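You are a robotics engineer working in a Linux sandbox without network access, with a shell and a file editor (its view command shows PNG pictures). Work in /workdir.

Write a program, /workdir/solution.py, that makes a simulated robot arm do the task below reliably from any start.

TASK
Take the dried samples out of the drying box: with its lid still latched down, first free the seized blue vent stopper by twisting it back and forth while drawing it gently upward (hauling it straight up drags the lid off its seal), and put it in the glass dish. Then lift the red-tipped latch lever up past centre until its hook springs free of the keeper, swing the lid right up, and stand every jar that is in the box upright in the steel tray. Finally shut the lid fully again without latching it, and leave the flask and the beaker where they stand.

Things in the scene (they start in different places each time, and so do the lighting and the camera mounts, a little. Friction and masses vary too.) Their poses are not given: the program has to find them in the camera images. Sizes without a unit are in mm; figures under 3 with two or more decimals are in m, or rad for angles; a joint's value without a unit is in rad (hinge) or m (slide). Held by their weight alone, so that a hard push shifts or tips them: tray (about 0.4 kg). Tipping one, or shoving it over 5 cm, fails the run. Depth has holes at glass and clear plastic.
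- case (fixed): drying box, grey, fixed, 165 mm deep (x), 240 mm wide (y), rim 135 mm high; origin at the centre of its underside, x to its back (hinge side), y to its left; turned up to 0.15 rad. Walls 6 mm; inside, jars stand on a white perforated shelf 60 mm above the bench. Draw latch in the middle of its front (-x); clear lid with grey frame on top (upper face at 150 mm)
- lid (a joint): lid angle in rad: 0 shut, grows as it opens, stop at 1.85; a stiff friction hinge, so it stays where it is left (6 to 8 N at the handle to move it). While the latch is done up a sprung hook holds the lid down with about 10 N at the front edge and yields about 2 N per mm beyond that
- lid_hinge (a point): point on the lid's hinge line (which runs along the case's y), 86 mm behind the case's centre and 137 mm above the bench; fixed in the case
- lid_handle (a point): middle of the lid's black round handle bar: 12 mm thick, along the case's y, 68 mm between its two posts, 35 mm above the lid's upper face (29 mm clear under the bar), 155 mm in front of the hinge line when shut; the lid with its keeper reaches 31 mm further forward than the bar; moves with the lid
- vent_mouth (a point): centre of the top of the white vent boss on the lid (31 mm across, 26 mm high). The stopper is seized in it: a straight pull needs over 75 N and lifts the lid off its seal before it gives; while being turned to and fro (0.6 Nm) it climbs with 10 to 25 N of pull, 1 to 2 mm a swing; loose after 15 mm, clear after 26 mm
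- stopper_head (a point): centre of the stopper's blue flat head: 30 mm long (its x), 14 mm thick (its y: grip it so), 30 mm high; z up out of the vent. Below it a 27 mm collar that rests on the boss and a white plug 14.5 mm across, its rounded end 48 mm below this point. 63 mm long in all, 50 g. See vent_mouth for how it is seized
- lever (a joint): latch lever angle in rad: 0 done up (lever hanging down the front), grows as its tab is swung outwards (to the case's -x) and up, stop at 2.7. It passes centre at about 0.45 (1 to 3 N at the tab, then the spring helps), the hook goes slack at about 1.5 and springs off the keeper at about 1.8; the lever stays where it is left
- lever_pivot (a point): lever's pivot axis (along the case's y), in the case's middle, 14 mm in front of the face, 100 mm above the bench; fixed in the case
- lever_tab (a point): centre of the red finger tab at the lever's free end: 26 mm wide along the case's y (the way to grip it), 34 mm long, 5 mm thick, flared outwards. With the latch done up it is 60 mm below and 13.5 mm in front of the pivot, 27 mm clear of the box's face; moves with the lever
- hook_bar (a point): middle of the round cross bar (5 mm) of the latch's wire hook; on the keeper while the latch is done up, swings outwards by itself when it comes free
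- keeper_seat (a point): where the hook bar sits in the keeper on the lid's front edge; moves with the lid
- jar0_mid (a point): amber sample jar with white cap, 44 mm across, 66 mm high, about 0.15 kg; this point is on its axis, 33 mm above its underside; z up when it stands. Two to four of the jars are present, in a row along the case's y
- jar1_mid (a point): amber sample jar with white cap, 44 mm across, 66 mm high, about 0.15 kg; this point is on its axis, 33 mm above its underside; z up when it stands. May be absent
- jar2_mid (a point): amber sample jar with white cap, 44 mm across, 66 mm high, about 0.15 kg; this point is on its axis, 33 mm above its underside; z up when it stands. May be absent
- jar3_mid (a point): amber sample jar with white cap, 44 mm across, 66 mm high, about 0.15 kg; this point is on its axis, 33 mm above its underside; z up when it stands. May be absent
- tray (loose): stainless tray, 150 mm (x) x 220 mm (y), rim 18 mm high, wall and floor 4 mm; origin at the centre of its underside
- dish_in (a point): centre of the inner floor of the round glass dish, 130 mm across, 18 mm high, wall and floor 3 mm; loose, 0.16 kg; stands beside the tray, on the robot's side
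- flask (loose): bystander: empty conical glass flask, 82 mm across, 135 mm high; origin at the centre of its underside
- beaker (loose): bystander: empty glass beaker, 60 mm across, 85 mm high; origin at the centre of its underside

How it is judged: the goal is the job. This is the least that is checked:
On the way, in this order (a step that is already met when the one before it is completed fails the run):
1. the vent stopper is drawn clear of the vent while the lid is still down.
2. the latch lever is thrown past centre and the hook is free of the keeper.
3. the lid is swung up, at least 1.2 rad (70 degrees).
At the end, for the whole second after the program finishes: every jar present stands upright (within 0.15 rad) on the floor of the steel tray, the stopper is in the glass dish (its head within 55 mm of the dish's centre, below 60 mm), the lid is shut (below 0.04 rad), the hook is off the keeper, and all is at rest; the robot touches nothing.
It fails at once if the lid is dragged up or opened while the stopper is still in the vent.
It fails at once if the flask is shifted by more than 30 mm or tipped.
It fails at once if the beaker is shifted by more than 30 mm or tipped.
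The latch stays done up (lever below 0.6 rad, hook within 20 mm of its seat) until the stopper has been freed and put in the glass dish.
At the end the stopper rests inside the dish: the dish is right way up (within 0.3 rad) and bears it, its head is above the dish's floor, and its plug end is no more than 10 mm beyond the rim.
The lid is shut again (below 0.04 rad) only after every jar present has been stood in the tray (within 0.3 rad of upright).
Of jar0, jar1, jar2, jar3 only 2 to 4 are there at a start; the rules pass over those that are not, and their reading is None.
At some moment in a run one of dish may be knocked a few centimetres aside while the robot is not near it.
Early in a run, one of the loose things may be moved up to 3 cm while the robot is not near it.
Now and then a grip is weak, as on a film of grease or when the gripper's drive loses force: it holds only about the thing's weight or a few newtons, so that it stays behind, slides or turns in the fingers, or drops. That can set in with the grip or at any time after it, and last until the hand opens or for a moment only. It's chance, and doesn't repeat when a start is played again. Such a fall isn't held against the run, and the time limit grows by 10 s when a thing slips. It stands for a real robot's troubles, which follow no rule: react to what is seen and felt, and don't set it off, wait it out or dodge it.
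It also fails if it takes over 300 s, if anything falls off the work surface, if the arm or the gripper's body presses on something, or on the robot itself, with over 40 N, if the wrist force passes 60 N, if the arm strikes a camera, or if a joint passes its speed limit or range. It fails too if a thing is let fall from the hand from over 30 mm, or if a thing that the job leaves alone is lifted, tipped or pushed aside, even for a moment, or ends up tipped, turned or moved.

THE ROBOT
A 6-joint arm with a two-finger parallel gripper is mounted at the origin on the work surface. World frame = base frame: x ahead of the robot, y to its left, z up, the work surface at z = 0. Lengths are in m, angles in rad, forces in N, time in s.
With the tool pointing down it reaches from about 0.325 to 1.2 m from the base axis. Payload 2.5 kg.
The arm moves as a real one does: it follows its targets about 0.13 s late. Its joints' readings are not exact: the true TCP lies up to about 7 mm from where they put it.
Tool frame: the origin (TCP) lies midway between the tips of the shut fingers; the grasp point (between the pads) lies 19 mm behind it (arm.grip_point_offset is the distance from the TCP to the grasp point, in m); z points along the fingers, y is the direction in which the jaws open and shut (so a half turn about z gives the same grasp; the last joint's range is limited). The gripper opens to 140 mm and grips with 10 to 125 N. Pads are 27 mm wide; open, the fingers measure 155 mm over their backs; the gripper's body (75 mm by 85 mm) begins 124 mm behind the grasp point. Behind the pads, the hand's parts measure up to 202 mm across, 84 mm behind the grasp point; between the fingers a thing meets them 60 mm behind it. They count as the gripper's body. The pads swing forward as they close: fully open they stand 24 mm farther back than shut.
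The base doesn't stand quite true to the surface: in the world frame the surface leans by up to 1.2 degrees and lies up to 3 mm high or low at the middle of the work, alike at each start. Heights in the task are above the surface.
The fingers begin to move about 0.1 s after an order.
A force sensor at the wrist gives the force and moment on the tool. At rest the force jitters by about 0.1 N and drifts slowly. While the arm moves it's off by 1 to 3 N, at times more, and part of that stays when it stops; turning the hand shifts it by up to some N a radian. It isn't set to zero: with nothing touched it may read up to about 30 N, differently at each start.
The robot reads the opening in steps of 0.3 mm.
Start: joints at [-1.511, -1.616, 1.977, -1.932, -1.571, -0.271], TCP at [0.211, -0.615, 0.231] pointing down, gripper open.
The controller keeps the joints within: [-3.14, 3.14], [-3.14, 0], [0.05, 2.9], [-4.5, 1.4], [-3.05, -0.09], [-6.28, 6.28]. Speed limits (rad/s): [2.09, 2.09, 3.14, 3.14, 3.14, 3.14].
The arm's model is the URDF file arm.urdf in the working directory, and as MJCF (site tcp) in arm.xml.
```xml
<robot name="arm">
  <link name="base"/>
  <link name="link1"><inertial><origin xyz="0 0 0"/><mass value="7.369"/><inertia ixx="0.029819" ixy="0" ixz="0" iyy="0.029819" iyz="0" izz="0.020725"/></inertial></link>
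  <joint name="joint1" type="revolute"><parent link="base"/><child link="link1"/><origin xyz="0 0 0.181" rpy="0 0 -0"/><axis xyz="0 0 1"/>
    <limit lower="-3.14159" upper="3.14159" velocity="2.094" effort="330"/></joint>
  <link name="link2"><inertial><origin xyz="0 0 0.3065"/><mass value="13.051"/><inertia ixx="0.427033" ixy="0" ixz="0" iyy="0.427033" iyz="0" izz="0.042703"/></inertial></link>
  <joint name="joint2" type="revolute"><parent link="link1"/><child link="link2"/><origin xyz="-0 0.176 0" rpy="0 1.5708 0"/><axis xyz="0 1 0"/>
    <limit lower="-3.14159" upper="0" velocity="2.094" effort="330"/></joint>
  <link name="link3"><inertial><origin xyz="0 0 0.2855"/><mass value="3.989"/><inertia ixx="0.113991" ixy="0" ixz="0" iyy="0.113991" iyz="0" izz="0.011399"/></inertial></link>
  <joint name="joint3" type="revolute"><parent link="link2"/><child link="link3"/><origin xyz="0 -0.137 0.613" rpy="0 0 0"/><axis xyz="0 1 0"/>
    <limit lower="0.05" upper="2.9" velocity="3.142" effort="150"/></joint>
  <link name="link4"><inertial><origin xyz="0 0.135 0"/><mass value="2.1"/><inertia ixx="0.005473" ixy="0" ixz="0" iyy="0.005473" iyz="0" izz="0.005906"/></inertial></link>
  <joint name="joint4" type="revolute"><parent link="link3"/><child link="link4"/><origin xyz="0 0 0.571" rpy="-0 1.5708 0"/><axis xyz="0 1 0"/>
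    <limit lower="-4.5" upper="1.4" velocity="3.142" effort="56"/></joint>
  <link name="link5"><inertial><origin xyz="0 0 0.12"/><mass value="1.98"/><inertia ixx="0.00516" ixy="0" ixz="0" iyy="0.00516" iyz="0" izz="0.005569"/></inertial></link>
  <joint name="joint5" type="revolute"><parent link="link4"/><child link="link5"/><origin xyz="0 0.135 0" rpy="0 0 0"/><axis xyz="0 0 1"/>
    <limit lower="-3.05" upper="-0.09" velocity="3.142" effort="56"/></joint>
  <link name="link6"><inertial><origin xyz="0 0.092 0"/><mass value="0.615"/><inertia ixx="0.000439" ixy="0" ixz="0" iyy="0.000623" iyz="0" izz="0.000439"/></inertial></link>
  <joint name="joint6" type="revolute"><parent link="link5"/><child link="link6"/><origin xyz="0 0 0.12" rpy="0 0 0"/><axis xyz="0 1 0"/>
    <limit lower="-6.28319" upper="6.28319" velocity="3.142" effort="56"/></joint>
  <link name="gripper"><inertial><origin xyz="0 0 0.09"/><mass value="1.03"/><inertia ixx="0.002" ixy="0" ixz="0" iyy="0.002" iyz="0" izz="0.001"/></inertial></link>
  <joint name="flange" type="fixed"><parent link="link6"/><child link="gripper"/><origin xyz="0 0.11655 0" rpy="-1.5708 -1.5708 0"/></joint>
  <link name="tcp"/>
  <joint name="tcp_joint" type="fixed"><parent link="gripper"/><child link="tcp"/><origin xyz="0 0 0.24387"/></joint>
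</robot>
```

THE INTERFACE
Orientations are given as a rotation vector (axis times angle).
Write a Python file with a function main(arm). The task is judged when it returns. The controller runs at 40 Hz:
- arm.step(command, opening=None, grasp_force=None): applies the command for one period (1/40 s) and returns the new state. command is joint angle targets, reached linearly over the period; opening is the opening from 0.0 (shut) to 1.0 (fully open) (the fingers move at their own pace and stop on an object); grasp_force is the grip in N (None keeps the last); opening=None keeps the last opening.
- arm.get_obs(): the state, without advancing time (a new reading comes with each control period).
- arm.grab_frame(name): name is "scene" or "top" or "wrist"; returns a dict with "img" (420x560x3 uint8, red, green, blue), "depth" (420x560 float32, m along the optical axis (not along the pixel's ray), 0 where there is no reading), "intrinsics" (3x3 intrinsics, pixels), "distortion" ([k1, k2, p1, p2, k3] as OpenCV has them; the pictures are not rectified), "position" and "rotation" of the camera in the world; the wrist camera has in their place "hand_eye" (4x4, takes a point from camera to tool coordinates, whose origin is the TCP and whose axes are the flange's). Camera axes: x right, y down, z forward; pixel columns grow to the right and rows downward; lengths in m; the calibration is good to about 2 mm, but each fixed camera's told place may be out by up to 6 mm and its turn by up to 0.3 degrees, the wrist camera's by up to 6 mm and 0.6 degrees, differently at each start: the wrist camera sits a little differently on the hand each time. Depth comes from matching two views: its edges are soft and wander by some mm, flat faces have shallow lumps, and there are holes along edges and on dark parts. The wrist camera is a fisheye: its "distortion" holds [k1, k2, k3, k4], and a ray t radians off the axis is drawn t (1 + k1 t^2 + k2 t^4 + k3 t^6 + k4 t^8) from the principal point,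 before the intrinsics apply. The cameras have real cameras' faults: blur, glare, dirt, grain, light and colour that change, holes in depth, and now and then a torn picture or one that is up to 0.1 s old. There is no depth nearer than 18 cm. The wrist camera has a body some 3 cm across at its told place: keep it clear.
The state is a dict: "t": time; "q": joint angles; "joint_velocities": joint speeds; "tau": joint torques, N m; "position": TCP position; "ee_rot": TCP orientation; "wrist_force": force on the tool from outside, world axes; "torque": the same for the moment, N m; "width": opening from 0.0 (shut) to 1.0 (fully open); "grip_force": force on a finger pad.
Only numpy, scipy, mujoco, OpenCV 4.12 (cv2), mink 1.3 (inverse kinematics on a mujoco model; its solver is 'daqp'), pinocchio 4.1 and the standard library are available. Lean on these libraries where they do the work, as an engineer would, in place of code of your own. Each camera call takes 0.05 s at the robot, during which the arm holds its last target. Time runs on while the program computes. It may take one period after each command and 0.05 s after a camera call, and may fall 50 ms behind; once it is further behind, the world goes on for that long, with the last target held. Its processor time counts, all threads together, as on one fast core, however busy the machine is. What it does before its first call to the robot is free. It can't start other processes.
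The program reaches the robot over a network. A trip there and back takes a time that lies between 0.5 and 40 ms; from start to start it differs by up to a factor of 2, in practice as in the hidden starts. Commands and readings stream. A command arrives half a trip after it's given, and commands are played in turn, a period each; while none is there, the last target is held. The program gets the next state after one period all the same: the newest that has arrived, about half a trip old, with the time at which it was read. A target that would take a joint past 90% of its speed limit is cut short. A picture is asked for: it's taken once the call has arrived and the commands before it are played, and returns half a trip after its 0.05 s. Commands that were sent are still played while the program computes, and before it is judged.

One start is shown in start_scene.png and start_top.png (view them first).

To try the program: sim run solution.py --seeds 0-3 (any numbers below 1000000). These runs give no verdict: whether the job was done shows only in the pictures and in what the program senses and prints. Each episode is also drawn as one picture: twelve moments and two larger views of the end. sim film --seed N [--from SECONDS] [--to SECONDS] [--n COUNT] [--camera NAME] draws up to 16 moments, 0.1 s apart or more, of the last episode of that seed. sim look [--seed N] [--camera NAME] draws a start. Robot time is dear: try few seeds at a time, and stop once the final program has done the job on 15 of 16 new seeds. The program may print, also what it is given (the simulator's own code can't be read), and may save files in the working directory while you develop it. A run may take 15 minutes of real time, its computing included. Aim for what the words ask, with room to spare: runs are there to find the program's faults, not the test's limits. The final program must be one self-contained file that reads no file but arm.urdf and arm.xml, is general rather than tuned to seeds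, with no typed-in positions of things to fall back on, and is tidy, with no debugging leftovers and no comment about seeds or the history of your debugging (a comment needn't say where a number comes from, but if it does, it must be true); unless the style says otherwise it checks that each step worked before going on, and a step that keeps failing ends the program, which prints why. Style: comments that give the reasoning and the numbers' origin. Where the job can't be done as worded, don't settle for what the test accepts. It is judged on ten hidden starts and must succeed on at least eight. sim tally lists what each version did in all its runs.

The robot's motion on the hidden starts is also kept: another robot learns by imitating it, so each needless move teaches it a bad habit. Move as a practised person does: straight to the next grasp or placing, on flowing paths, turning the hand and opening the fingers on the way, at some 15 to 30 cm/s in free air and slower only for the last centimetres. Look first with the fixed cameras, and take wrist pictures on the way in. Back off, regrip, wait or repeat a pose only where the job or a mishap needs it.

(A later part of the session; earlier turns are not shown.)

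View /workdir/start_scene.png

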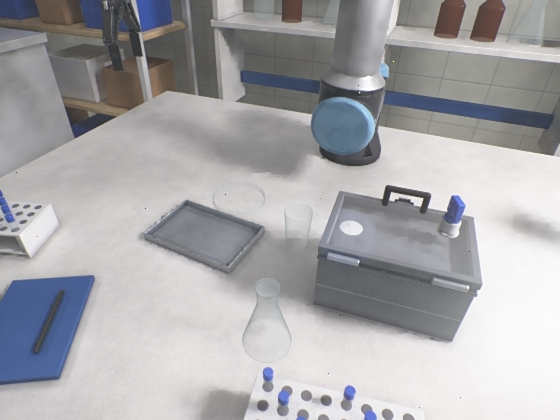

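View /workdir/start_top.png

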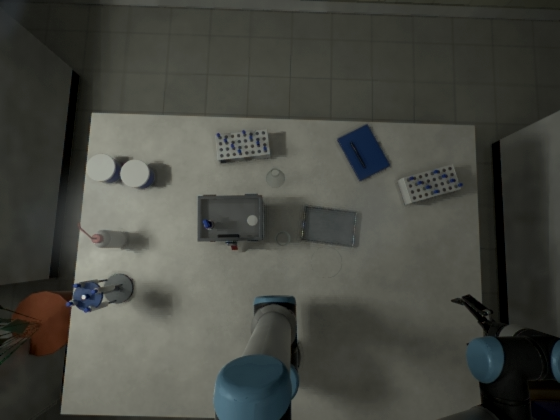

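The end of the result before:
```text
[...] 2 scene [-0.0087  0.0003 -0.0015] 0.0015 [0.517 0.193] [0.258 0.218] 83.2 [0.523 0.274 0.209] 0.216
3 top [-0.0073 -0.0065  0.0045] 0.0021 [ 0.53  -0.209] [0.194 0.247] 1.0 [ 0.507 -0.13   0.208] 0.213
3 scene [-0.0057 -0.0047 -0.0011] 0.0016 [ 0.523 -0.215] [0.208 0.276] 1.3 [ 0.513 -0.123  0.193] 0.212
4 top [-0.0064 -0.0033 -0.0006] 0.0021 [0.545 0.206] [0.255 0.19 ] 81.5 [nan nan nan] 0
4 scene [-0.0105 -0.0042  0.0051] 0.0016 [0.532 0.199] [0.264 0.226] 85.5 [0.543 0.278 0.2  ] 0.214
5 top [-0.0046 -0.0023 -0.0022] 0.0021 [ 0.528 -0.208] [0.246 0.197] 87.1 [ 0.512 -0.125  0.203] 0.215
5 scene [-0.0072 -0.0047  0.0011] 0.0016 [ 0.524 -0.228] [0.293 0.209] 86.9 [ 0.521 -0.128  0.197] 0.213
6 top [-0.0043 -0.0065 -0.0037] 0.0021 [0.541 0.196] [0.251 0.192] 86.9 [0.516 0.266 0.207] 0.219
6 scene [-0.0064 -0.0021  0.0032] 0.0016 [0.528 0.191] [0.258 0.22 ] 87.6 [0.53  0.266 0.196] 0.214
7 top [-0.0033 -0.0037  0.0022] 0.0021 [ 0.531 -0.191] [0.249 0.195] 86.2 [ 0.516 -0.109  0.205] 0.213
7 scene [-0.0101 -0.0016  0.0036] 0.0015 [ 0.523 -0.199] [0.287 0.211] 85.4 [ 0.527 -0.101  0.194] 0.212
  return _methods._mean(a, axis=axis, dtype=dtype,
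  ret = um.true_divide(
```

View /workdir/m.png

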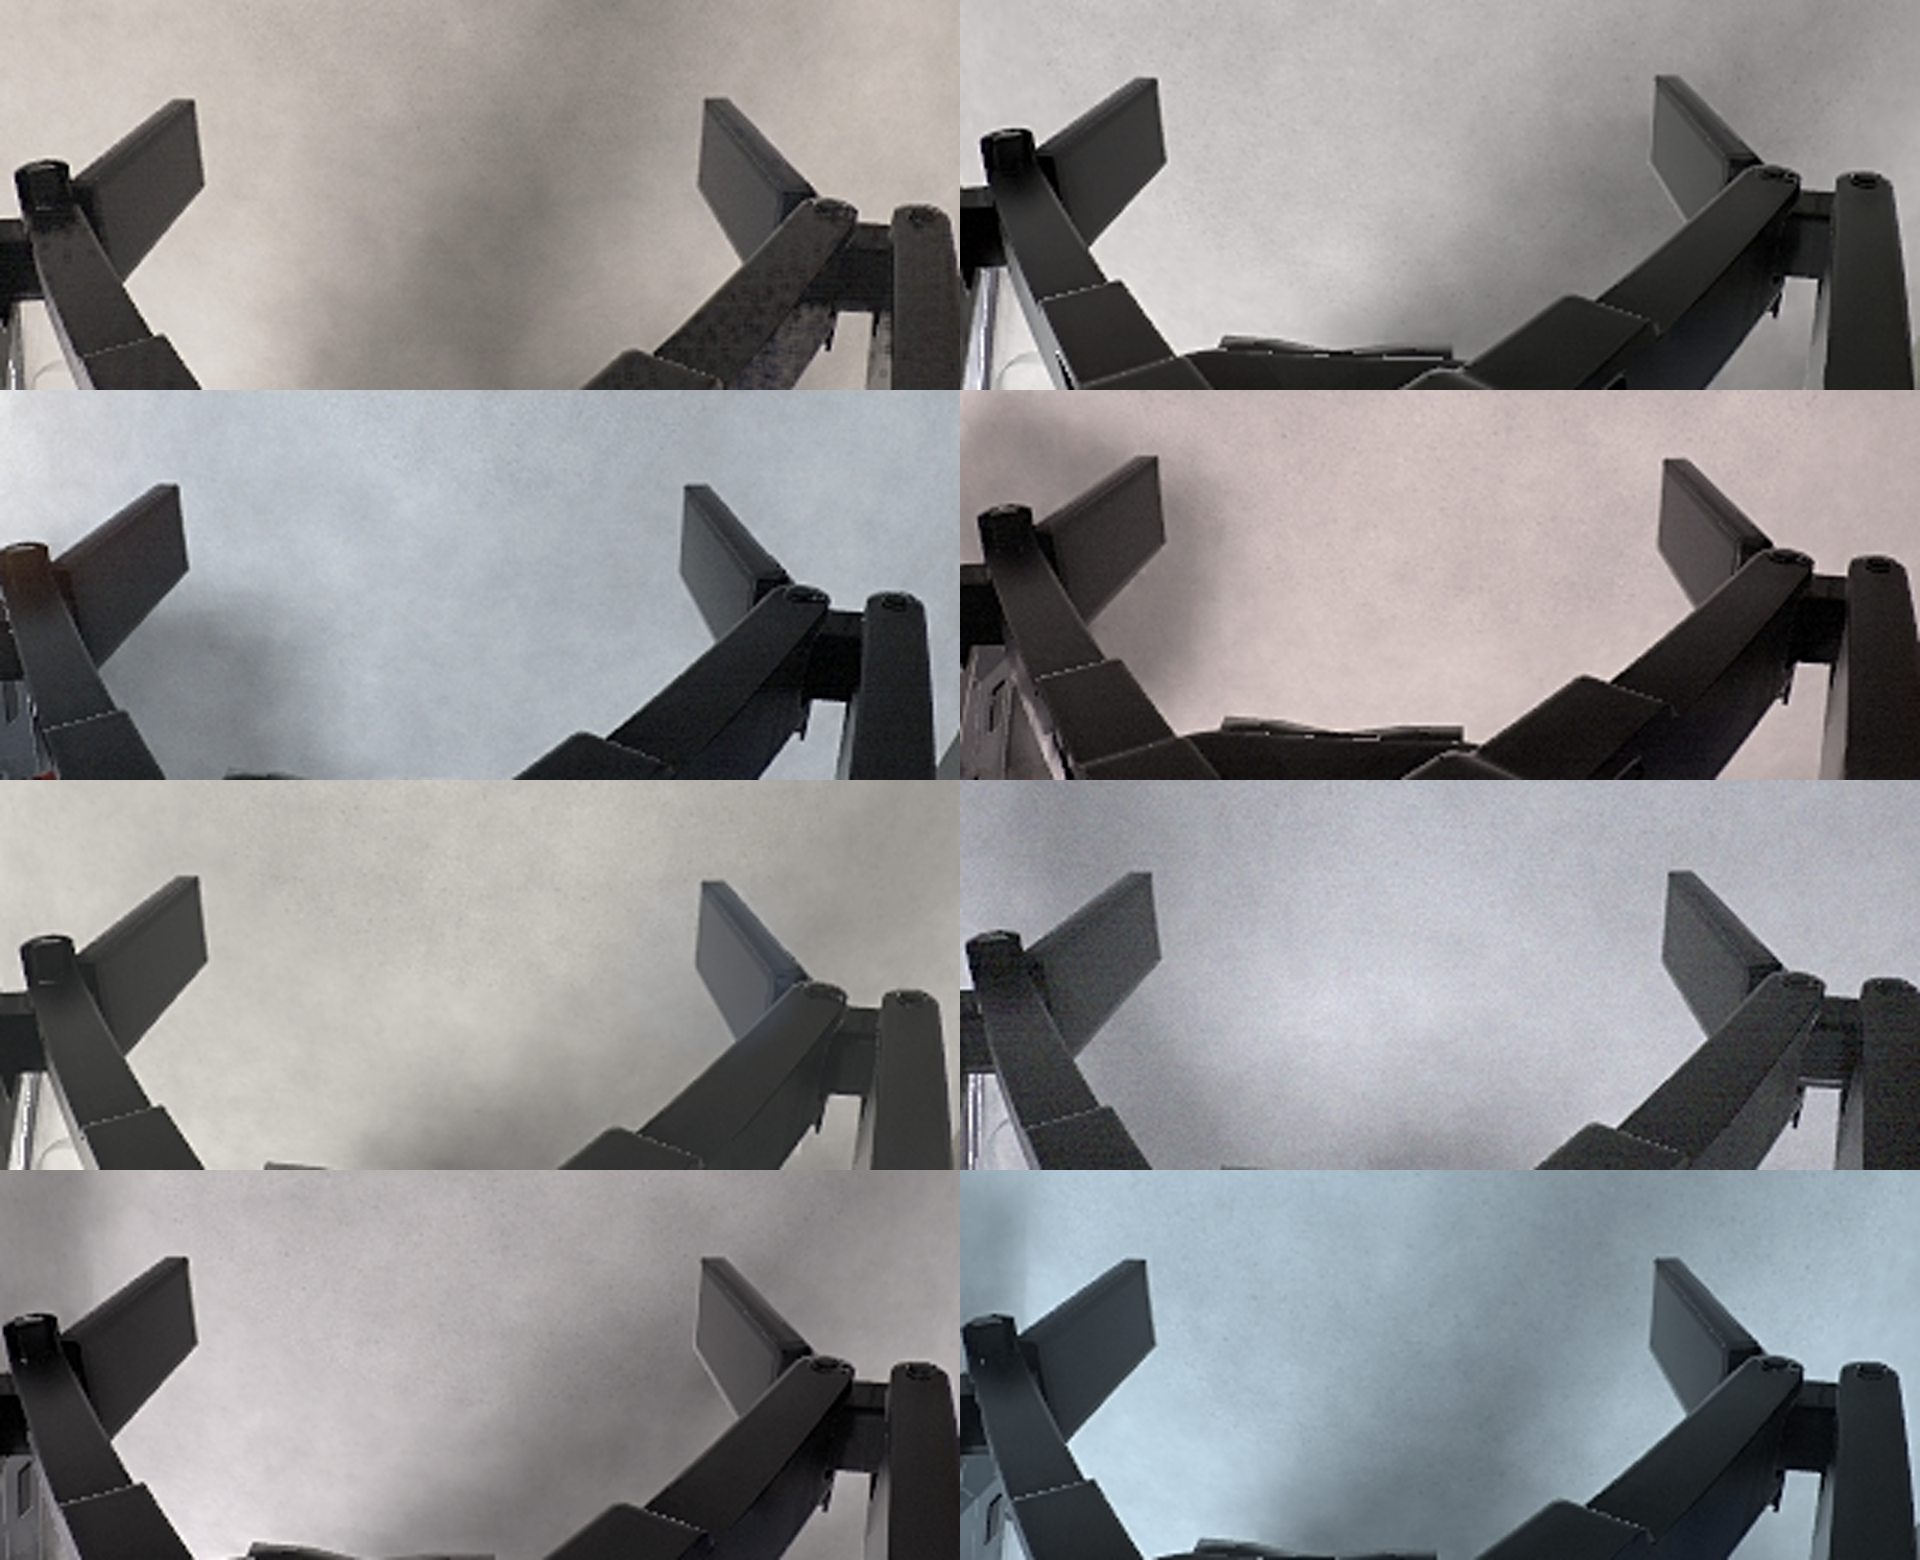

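```bash
cd /workdir; cat > dev/base.py <<'E'
import cv2
import mink
import mujoco
import numpy as np
from scipy.optimize import least_squares
from scipy.spatial.transform import Rotation

cv2.setNumThreads(1)
DT = 1 / 40
UP = np.array([0.0, 0.0, 1.0])
CASE_HALF = np.array([0.0825, 0.120])
TRAY_HALF = np.array([0.075, 0.110])
DISH_RADIUS = 0.065
STROKE = 0.140
PAD_HALF = 0.0135

class Failure(Exception):
    """A step that cannot be completed; the text says why."""

def rot_z(angle):
    return Rotation.from_rotvec([0, 0, angle]).as_matrix()

def transform(rotation, position):
    t = np.eye(4)
    t[:3, :3], t[:3, 3] = rotation, position
    return t

def apply(t, points):
    return points @ t[:3, :3].T + t[:3, 3]

def heading(angle):
    return np.array([np.cos(angle), np.sin(angle), 0.0])

def pose(position, yaw, lean=(0.0, 0.0)):
    return np.r_[position, yaw, lean[0], lean[1]]

def pose_rotation(p):
    return Rotation.from_rotvec([-p[5], p[4], 0]).as_matrix() @ rot_z(p[3]) @ np.diag([1.0, -1, -1])

class Lens:
    def __init__(self, frame):
        self.k, self.dist = frame["intrinsics"], np.asarray(frame["distortion"], float)
        self.fisheye = "hand_eye" in frame
        h, w = frame["depth"].shape
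        # Rays vary slowly: undistort every fourth pixel and interpolate.
        u, v = np.meshgrid(np.arange(-2.5, w + 4, 4), np.arange(-2.5, h + 4, 4))
        undistort = cv2.fisheye.undistortPoints if self.fisheye else cv2.undistortPoints
        xy = undistort(np.dstack([u, v]).reshape(-1, 1, 2), self.k, self.dist).reshape(*u.shape, 2)
        xy = cv2.resize(xy.astype(np.float32), None, fx=4, fy=4)[4:h + 4, 4:w + 4]
        self.rays = np.dstack([xy, np.ones((h, w), np.float32)])

    def project(self, points):
        x, y, z = np.moveaxis(points, -1, 0)
        if self.fisheye:
            r = np.hypot(x, y) + 1e-12
            t = np.arctan2(r, z)
            s = t * np.polyval(np.r_[self.dist[::-1], 1], t * t) / r
            x, y = x * s, y * s
        else:
            k1, k2, p1, p2, k3 = self.dist
            x, y = x / z, y / z
            r2 = x * x + y * y
            s = 1 + r2 * (k1 + r2 * (k2 + r2 * k3))
            x, y = (x * s + 2 * p1 * x * y + p2 * (r2 + 2 * x * x),
                    y * s + 2 * p2 * x * y + p1 * (r2 + 2 * y * y))
        return np.stack([self.k[0, 0] * x + self.k[0, 2], self.k[1, 1] * y + self.k[1, 2]], -1)

class View:
    def __init__(self, frame, lens, camera):
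        self.img, self.depth, self.lens, self.camera = frame["img"], frame["depth"], lens, camera
        self.eye = camera[:3, 3]
        self.valid = self.depth > 0
        self.points = cv2.transform(lens.rays * self.depth[..., None], camera[:3])

    def project(self, points):
        return self.lens.project((points - self.eye) @ self.camera[:3, :3])

def bench_frame(points):
    """Levelled frame"""
    a = np.c_[points[:, :2], np.ones(len(points))]
    c = np.zeros(3)
    for band in (0.025, 0.012, 0.006, 0.004):
        on = np.abs(a @ c - points[:, 2]) < band
        c = np.linalg.lstsq(a[on], points[on, 2], rcond=None)[0]
    return c

def plane_frame(c):
    return transform(Rotation.from_rotvec([c[1], -c[0], 0]).as_matrix(), [0, 0, c[2]])

class Hand:
    def __init__(self, arm):
        self.arm = arm
        self.model = mujoco.MjModel.from_xml_path("arm.xml")
        self.ik = mink.Configuration(self.model)
        self.task = mink.FrameTask("tcp", "site", position_cost=1.0, orientation_cost=0.3)
        self.limits = [mink.ConfigurationLimit(self.model)]
        self.obs = arm.get_obs()
        self.ik.update(self.obs["q"])
        self.bench = np.eye(4)
        self.zero = self.obs["wrist_force"].copy()

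    def set_bench(self, bench):
        self.bench = bench
        tool = self.tool()
        axis = -tool[:3, 2]
        self.target = pose(tool[:3, 3], np.arctan2(tool[1, 0], tool[0, 0]), axis[:2])

    def tool(self):
        world = transform(Rotation.from_rotvec(self.obs["ee_rot"]).as_matrix(), self.obs["position"])
        return np.linalg.inv(self.bench) @ world

    @property
    def force(self):
        return (self.obs["wrist_force"] - self.zero) @ self.bench[:3, :3]

    @property
    def gap(self):
        return self.obs["width"] * STROKE

    def tare(self):
        self.zero = self.obs["wrist_force"].copy()

    def step(self, target=None, gap=None, grip=None):
        if target is not None:
            self.target = np.array(target)
            self.task.set_target(mink.SE3.from_matrix(self.bench @ transform(pose_rotation(target), target[:3])))
            for _ in range(2):
                v = mink.solve_ik(self.ik, [self.task], DT, "daqp", damping=1e-6, limits=self.limits)
                self.ik.integrate_inplace(v, DT)
        self.obs = self.arm.step(self.ik.q, None if gap is None else gap / STROKE, grip)

    def wait(self, seconds, **kw):
        for _ in range(round(seconds / DT)):
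            self.step(**kw)

    def path(self, legs, blend=0.45):
        knots, times = [self.target], [0.0]
        for goal, speed in legs:
            d = goal - knots[-1]
            times.append(times[-1] + max(np.linalg.norm(d[:3]) / speed, abs(d[3]) / 1.6, np.linalg.norm(d[4:]) / 0.8, 1e-3))
            knots.append(goal)
        window = np.hanning(round(blend / DT) + 2)[1:-1]
        n = len(window)
        t = np.arange(2 - n, np.ceil(times[-1] / DT) + n) * DT
        return np.column_stack([np.convolve(np.interp(t, times, k), window / window.sum(), "valid") for k in np.transpose(knots)])

    def move(self, *legs, gap=None):
        for p in self.path(legs):
            self.step(p, gap)
E
cat > dev/log.py <<'E'
import pickle,time,numpy as np,traceback,os
class Rec:
    def __init__(s,arm): s.a=arm; s.log=[]; s.fr=[]; s.grip_point_offset=arm.grip_point_offset; s.o=None; s.notes=[]
    def get_obs(s): s.o=s.a.get_obs(); return s.o
    def step(s,q,opening=None,grasp_force=None):
        s.o=s.a.step(q,opening,grasp_force); s.log.append(dict(s.o,cmd=np.array(q),op=opening,gf=grasp_force)); return s.o
    def grab_frame(s,n):
        f=s.a.grab_frame(n); s.fr.append((n,f,s.a.get_obs())); return f
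def run(fn,arm):
    r=Rec(arm)
    try: fn(r)
    except Exception: print(traceback.format_exc())
    tag="%.5f"%[f for n,f,o in r.fr if n=='top'][0]['position'][0]
    pickle.dump((r.log,r.fr,r.notes),open(f'/workdir/data/run_{tag}.pkl','wb'))
    print('TAG',tag)
E
cat > dev/ex1_body.py <<'E'
def job(arm):
    h=Hand(arm)
    fr={n:arm.grab_frame(n) for n in('top','scene','wrist')}
    V={};C=[]
    for n in('top','scene'):
        f=fr[n];L=Lens(f);cam=transform(Rotation.from_rotvec(f['rotation']).as_matrix(),f['position'])
        v=View(f,L,cam);p=v.points[v.valid][::7];p=p[(p[:,0]>.25)&(p[:,0]<.9)&(abs(p[:,1])<.45)]
        c=bench_frame(p);C.append(c);V[n]=View(f,L,np.linalg.inv(plane_frame(c))@cam)
    h.set_bench(plane_frame(np.mean(C,0)))
    v=V['scene'];P=v.points;im=v.img.astype(int)
    b=v.valid&(im[...,2]>1.5*im[...,0]+5)&(P[...,2]>.18)&(P[...,2]<.22)&(P[...,0]>.42)&(P[...,0]<.8)
    s=np.median(P[b],0)-[.01,0,0]
    p=V['top'].points[V['top'].valid];q=p[(p[:,2]>.11)&(p[:,2]<.16)&(p[:,0]>.42)&(p[:,0]<.8)&(abs(p[:,1])<.45)]
    r=cv2.minAreaRect(q[:,:2].astype('f4'));c=np.r_[r[0],0]+[.005,0,0];yaw=np.radians((r[2]+45)%90-45)
    print(s,c,yaw)
    T=transform(rot_z(yaw),c)
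    def look():
        h.wait(.2);arm.grab_frame('wrist')
    h.move((pose([s[0],s[1],.27],yaw),.3),gap=.06);look()
    h.move((pose(apply(T,np.array([-.19,0,.22])),yaw,-.4*heading(yaw)),.25));look()
    h.move((pose(apply(T,np.array([-.15,0,.10])),yaw,-.4*heading(yaw)),.2));look();arm.grab_frame('scene');arm.grab_frame('top')
    print(h.obs['q'])
    h.move((pose(apply(T,np.array([-.19,0,.23])),yaw),.2),(pose(apply(T,np.array([-.12,0,.23])),yaw+1.57),.2));look()
    h.move((pose(apply(T,np.array([-.17,.09,.2])),yaw+1.57),.2),(pose(apply(T,np.array([-.17,.09,.06])),yaw+1.57),.2)) if c[1]>0 else 0;look()
def main(arm): run(job,arm)
E
cat dev/base.py dev/log.py dev/ex1_body.py > dev/ex1.py; sim run dev/ex1.py --seeds 0-1
```

```text
seed 0: ran (12.54 s, 0.07 s of it while the program computed)
  peaks (forces smoothed over 0.04 s; joint_speed as a share of its limit): {'wrist_N': 2.08, 'joint_speed': 0.52}
  printed:
    [0.53218519 0.26527065 0.19927216] [0.548185   0.19571327 0.        ] -0.13824136323465067
    [ 0.21706367 -2.01895655  2.6449629  -2.56515416 -1.70657345  0.32947346]
    TAG 0.45512
seed 1: ran (9.71 s, 0.13 s of it while the program computed)
  peaks (forces smoothed over 0.04 s; joint_speed as a share of its limit): {'wrist_N': 2.08, 'joint_speed': 0.61}
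  printed:
    [ 0.50306522 -0.12849897  0.19817735] [ 0.53695149 -0.2012316   0.        ] 0.14550500194978727
    [-1.28735133 -2.096653    2.62840417 -2.15842368 -1.18029838 -1.42156899]
    TAG 0.45437
seed 0 drawn, picture: /workdir/pics/film_10_0.png
seed 1 drawn, picture: /workdir/pics/film_10_1.png
2 run
```

```bash
cd /workdir; cp data/run_0.45512.pkl data/ex1_0.pkl; cp data/run_0.45437.pkl data/ex1_1.pkl; cat > dev/v3.py <<'E'
import pickle,cv2,numpy as np,sys
sys.path.insert(0,'dev')
from base import *
log,fr,_=pickle.load(open(sys.argv[1],'rb'))
W=[(f,o) for n,f,o in fr if n=='wrist'][1:]
rows=[]
for f,o in W:
    v=View(f,Lens(f),transform(Rotation.from_rotvec(o['ee_rot']).as_matrix(),o['position'])@f['hand_eye'])
    h=cv2.applyColorMap(np.clip((v.points[...,2]+.02)/.24*255,0,255).astype('u1'),cv2.COLORMAP_TURBO);h[f['depth']==0]=0
    rows.append(np.vstack([f['img'][...,::-1],h]))
cv2.imwrite('m.png',np.hstack(rows[:3]))
cv2.imwrite('m2.png',cv2.resize(np.vstack([np.hstack([W[i][0]['img'][100:380,110:450,::-1] for i in k]) for k in((0,2),(3,4))]),None,fx=2.8,fy=2.8,interpolation=cv2.INTER_CUBIC))
E
python dev/v3.py data/ex1_0.pkl
```

View /workdir/m.png

View /workdir/m2.png

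View /workdir/pics/film_10_0.png

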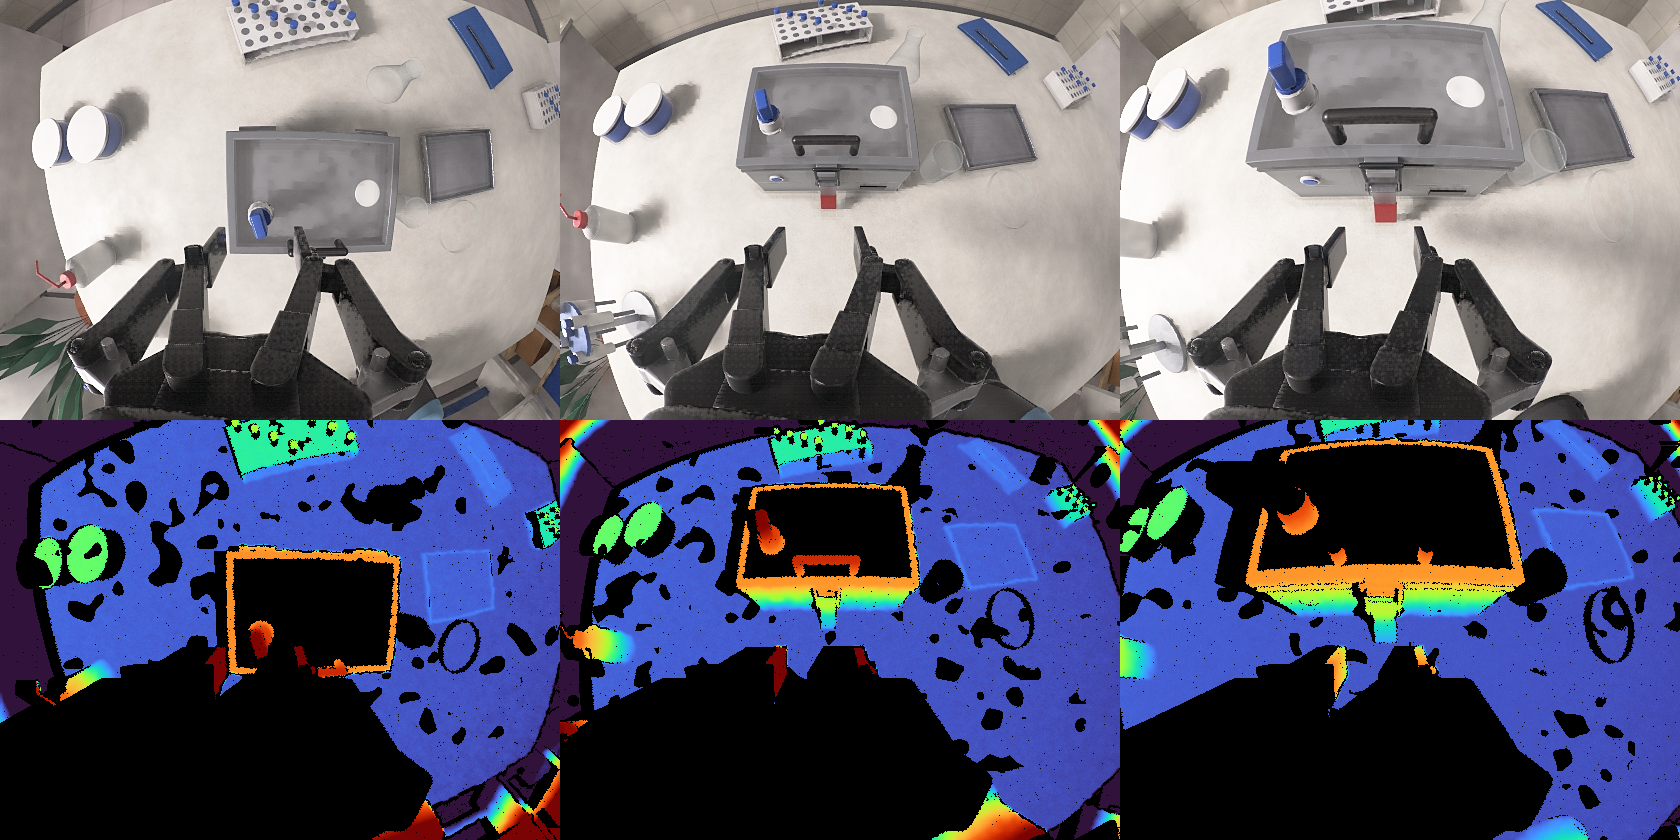

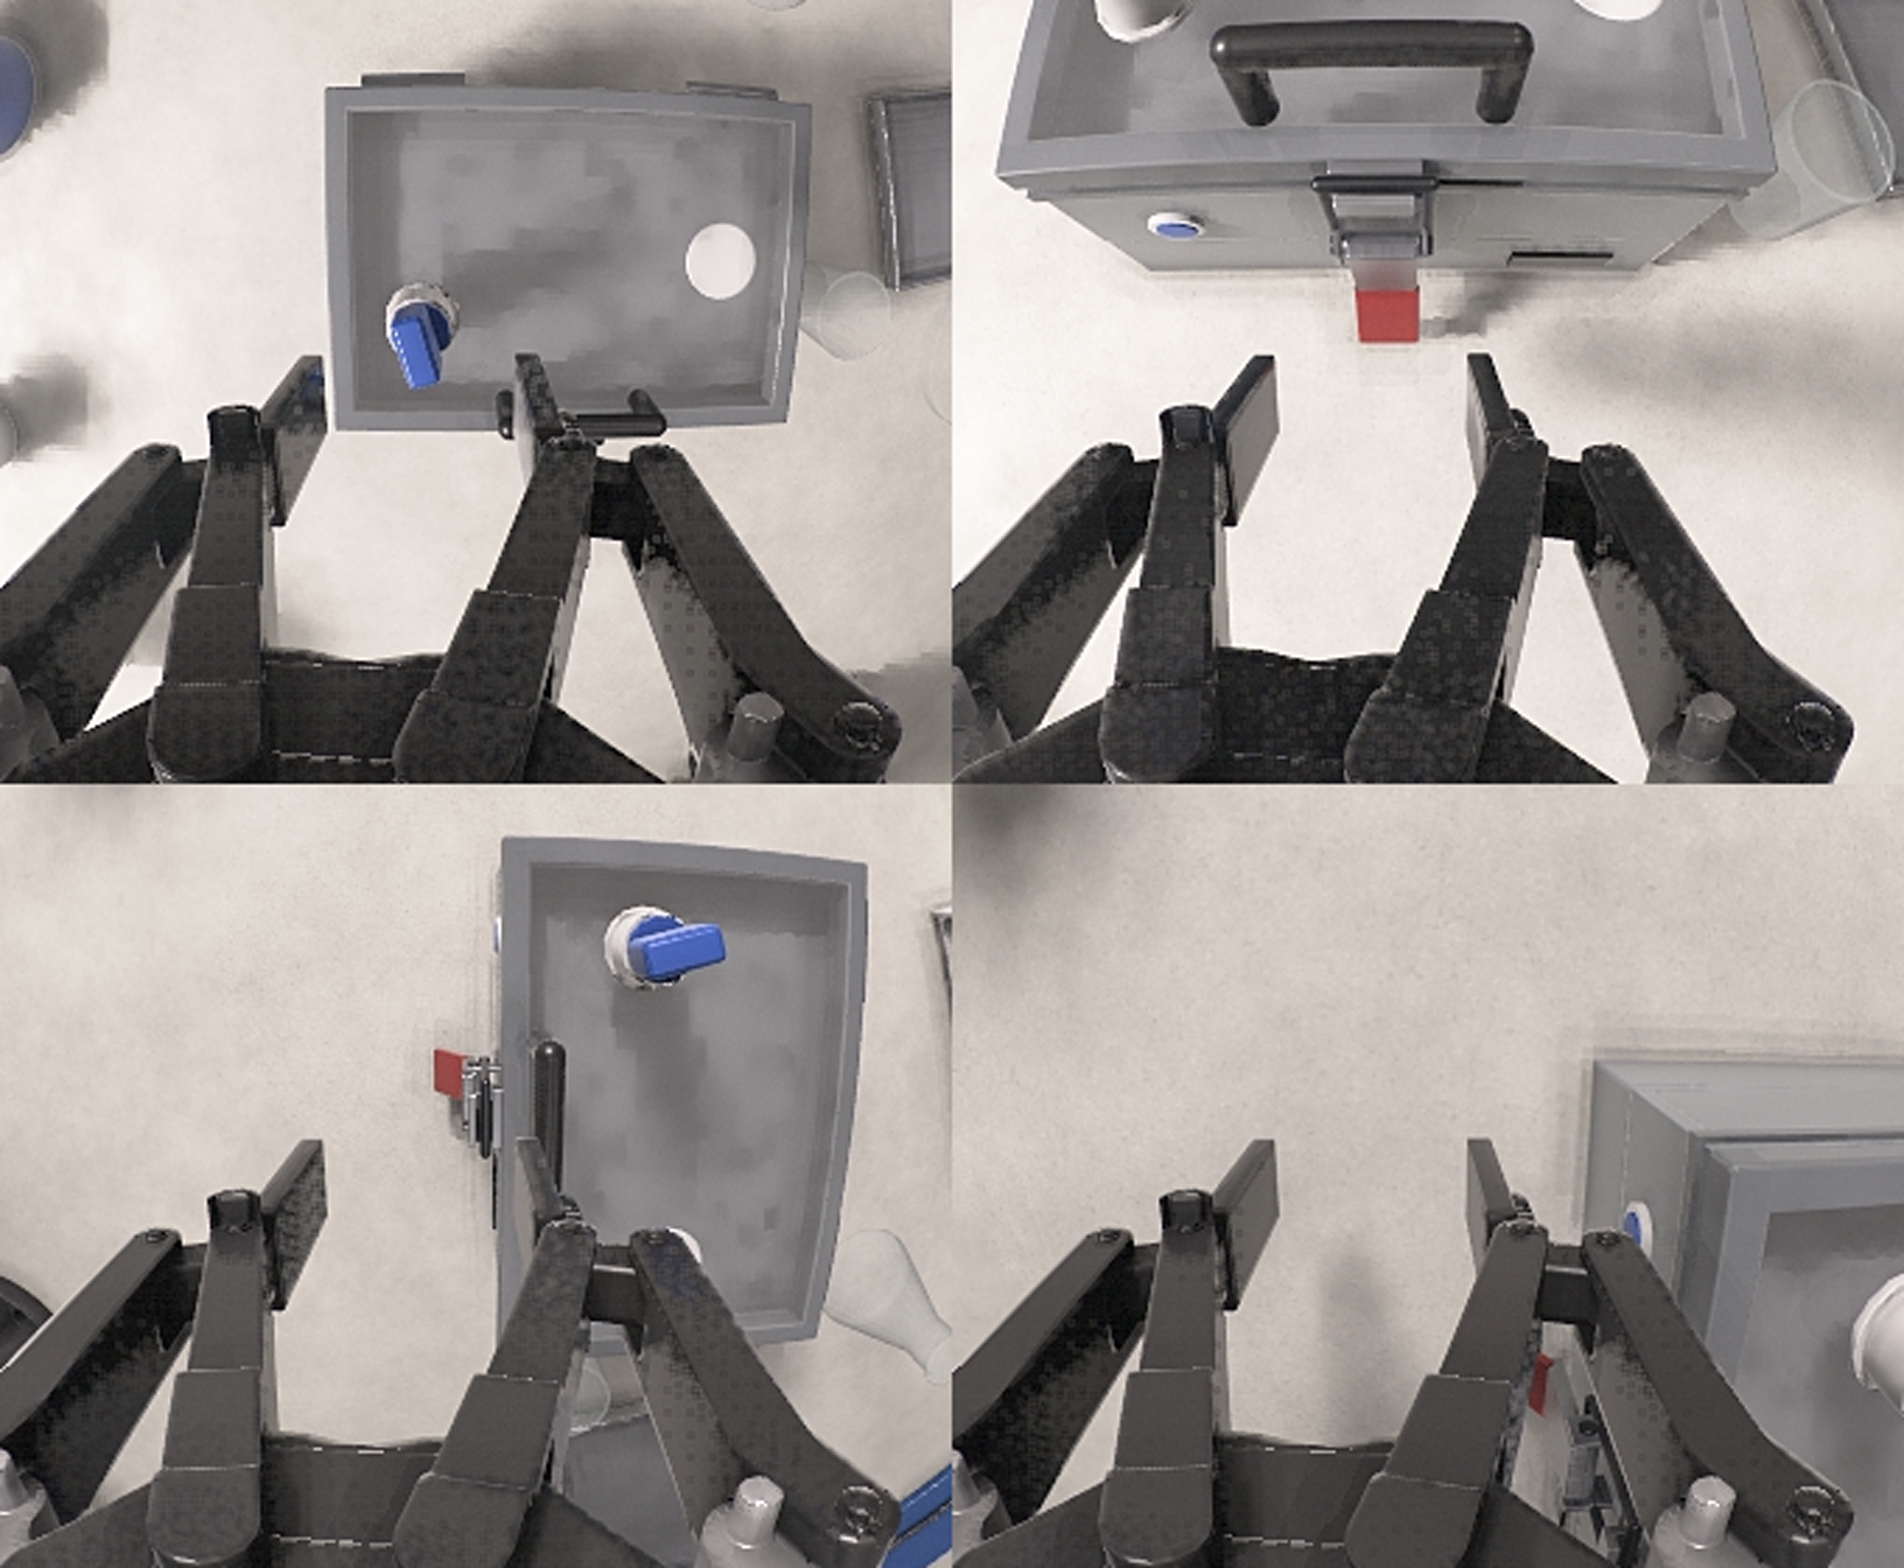

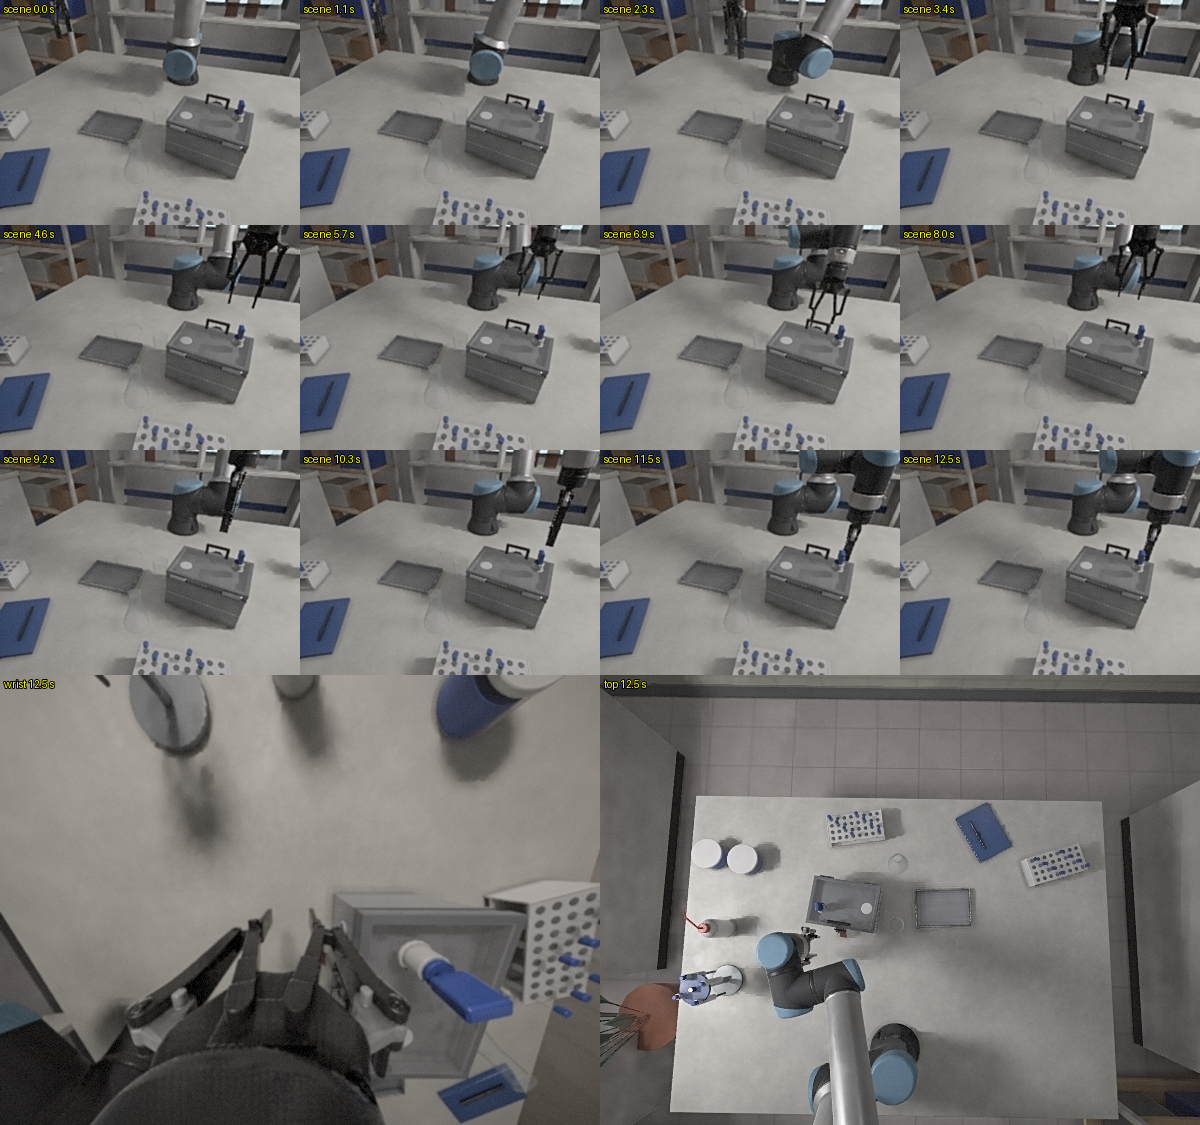

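```bash
cd /workdir; cat > dev/cal.py <<'E'
from base import *
from scipy.ndimage import map_coordinates
def calibrate(frame, lens, dbg=False):
    grey = cv2.GaussianBlur(cv2.cvtColor(frame["img"], cv2.COLOR_RGB2GRAY).astype(np.float32), (0, 0), 0.7)
    s = np.linspace(0.15, 0.85, 10)[:, None]
    y, z = STROKE / 2, -0.024
    pts, outs = [], []
    for side in (-1, 1):
        a, b = np.array([PAD_HALF, side * y, z]), np.array([-PAD_HALF, side * y, z])
        for p, q, out in ((a, b, [0, 0, 1]), (b, b - [0, 0, 0.03], [-1, 0, 0]),
                          (a + [0, side * .001, 0], a + [0, side * 0.006, 0], [1, 0, 0]),):
            pts.append(p + s * (q - p)); outs.append(np.tile(q - p, (len(s), 1)))
    return np.vstack(pts)
if __name__=='__main__':
    import pickle
    rows=[]
    for s in range(8):
        o,fr=pickle.load(open(f'data/cap{s}.pkl','rb'));f=fr['wrist'][0];L=Lens(f)
        g=cv2.cvtColor(f['img'],cv2.COLOR_RGB2GRAY)
        c=np.array([[.0135,.07,-.024],[-.0135,.07,-.024],[.0135,-.07,-.024],[-.0135,-.07,-.024]])
        uv=L.project(apply(np.linalg.inv(f['hand_eye']),c))
        m=cv2.goodFeaturesToTrack(g,1,.1,1) 
        out=[]
        sub=[]
        for u in uv:
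            pass
        im=cv2.resize(np.clip(f['img']/np.percentile(g[200:330,110:430],90)*200,0,255).astype('u1'),None,fx=6,fy=6,interpolation=cv2.INTER_CUBIC)
        for u in uv: cv2.circle(im,tuple(((u+.5)*6).astype(int)),3,(0,0,255),-1)
        rows.append(np.hstack([im[1320:1700,830:1130],im[1320:1700,2000:2300]]))
        print(uv.round(1).tolist(), f['depth'][250,165:175],f['depth'][250,345:355])
    rows.append(rows[0]*0)
    cv2.imwrite('m.png',np.vstack([np.hstack(rows[i:i+3]) for i in(0,3,6)]))
E
python dev/cal.py
```

View /workdir/m.png

```text
[[342.7, 226.3], [340.4, 257.2], [173.3, 225.8], [176.8, 255.8]] [0.18458317 0.18615726 0.18796581 0.18905194 0.19073863 0.19307831
 0.1954665  0.19785954 0.20040148 0.20374277] [0.         0.         0.19737133 0.19413093 0.19173373 0.19004576
 0.18618938 0.184542   0.18227196 0.        ]
[[342.7, 226.3], [340.4, 257.2], [173.3, 225.8], [176.8, 255.8]] [0.19735545 0.19857606 0.20053287 0.20283362 0.         0.
 0.         0.         0.         0.47579867] [0. 0. 0. 0. 0. 0. 0. 0. 0. 0.]
[[342.7, 226.3], [340.4, 257.2], [173.3, 225.8], [176.8, 255.8]] [0.18616314 0.18732707 0.18823604 0.19320324 0.19327213 0.19516188
 0.19823927 0.20116435 0.20246488 0.20455298] [0.         0.         0.         0.19195858 0.18905674 0.18733746
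 0.18549621 0.18402761 0.         0.        ]
[[342.7, 226.3], [340.4, 257.2], [173.3, 225.8], [176.8, 255.8]] [0.18689258 0.         0.19176427 0.19333266 0.         0.
 0.         0.         0.         0.        ] [0. 0. 0. 0. 0. 0. 0. 0. 0. 0.]
[[342.7, 226.3], [340.4, 257.2], [173.3, 225.8], [176.8, 255.8]] [0.18794775 0.1908023  0.19117063 0.19364356 0.1954896  0.19881412
 0.20037024 0.20315377 0.20557564 0.20701768] [0. 0. 0. 0. 0. 0. 0. 0. 0. 0.]
[[342.7, 226.3], [340.4, 257.2], [173.3, 225.8], [176.8, 255.8]] [0.18458596 0.18726438 0.18887082 0.19050518 0.19319995 0.19452684
 0.         0.2010035  0.2007475  0.20215224] [0. 0. 0. 0. 0. 0. 0. 0. 0. 0.]
[[342.7, 226.3], [340.4, 257.2], [173.3, 225.8], [176.8, 255.8]] [0.18210308 0.18362495 0.18548673 0.18736896 0.1887668  0.1928329
 0.19558284 0.19874236 0.19825225 0.20193811] [0. 0. 0. 0. 0. 0. 0. 0. 0. 0.]
[[342.7, 226.3], [340.4, 257.2], [173.3, 225.8], [176.8, 255.8]] [0.19256599 0.19401383 0.19503316 0.19643754 0.19773217 0.20031871
 0.20081243 0.20479535 0.20822746 0.        ] [0. 0. 0. 0. 0. 0. 0. 0. 0. 0.]
```

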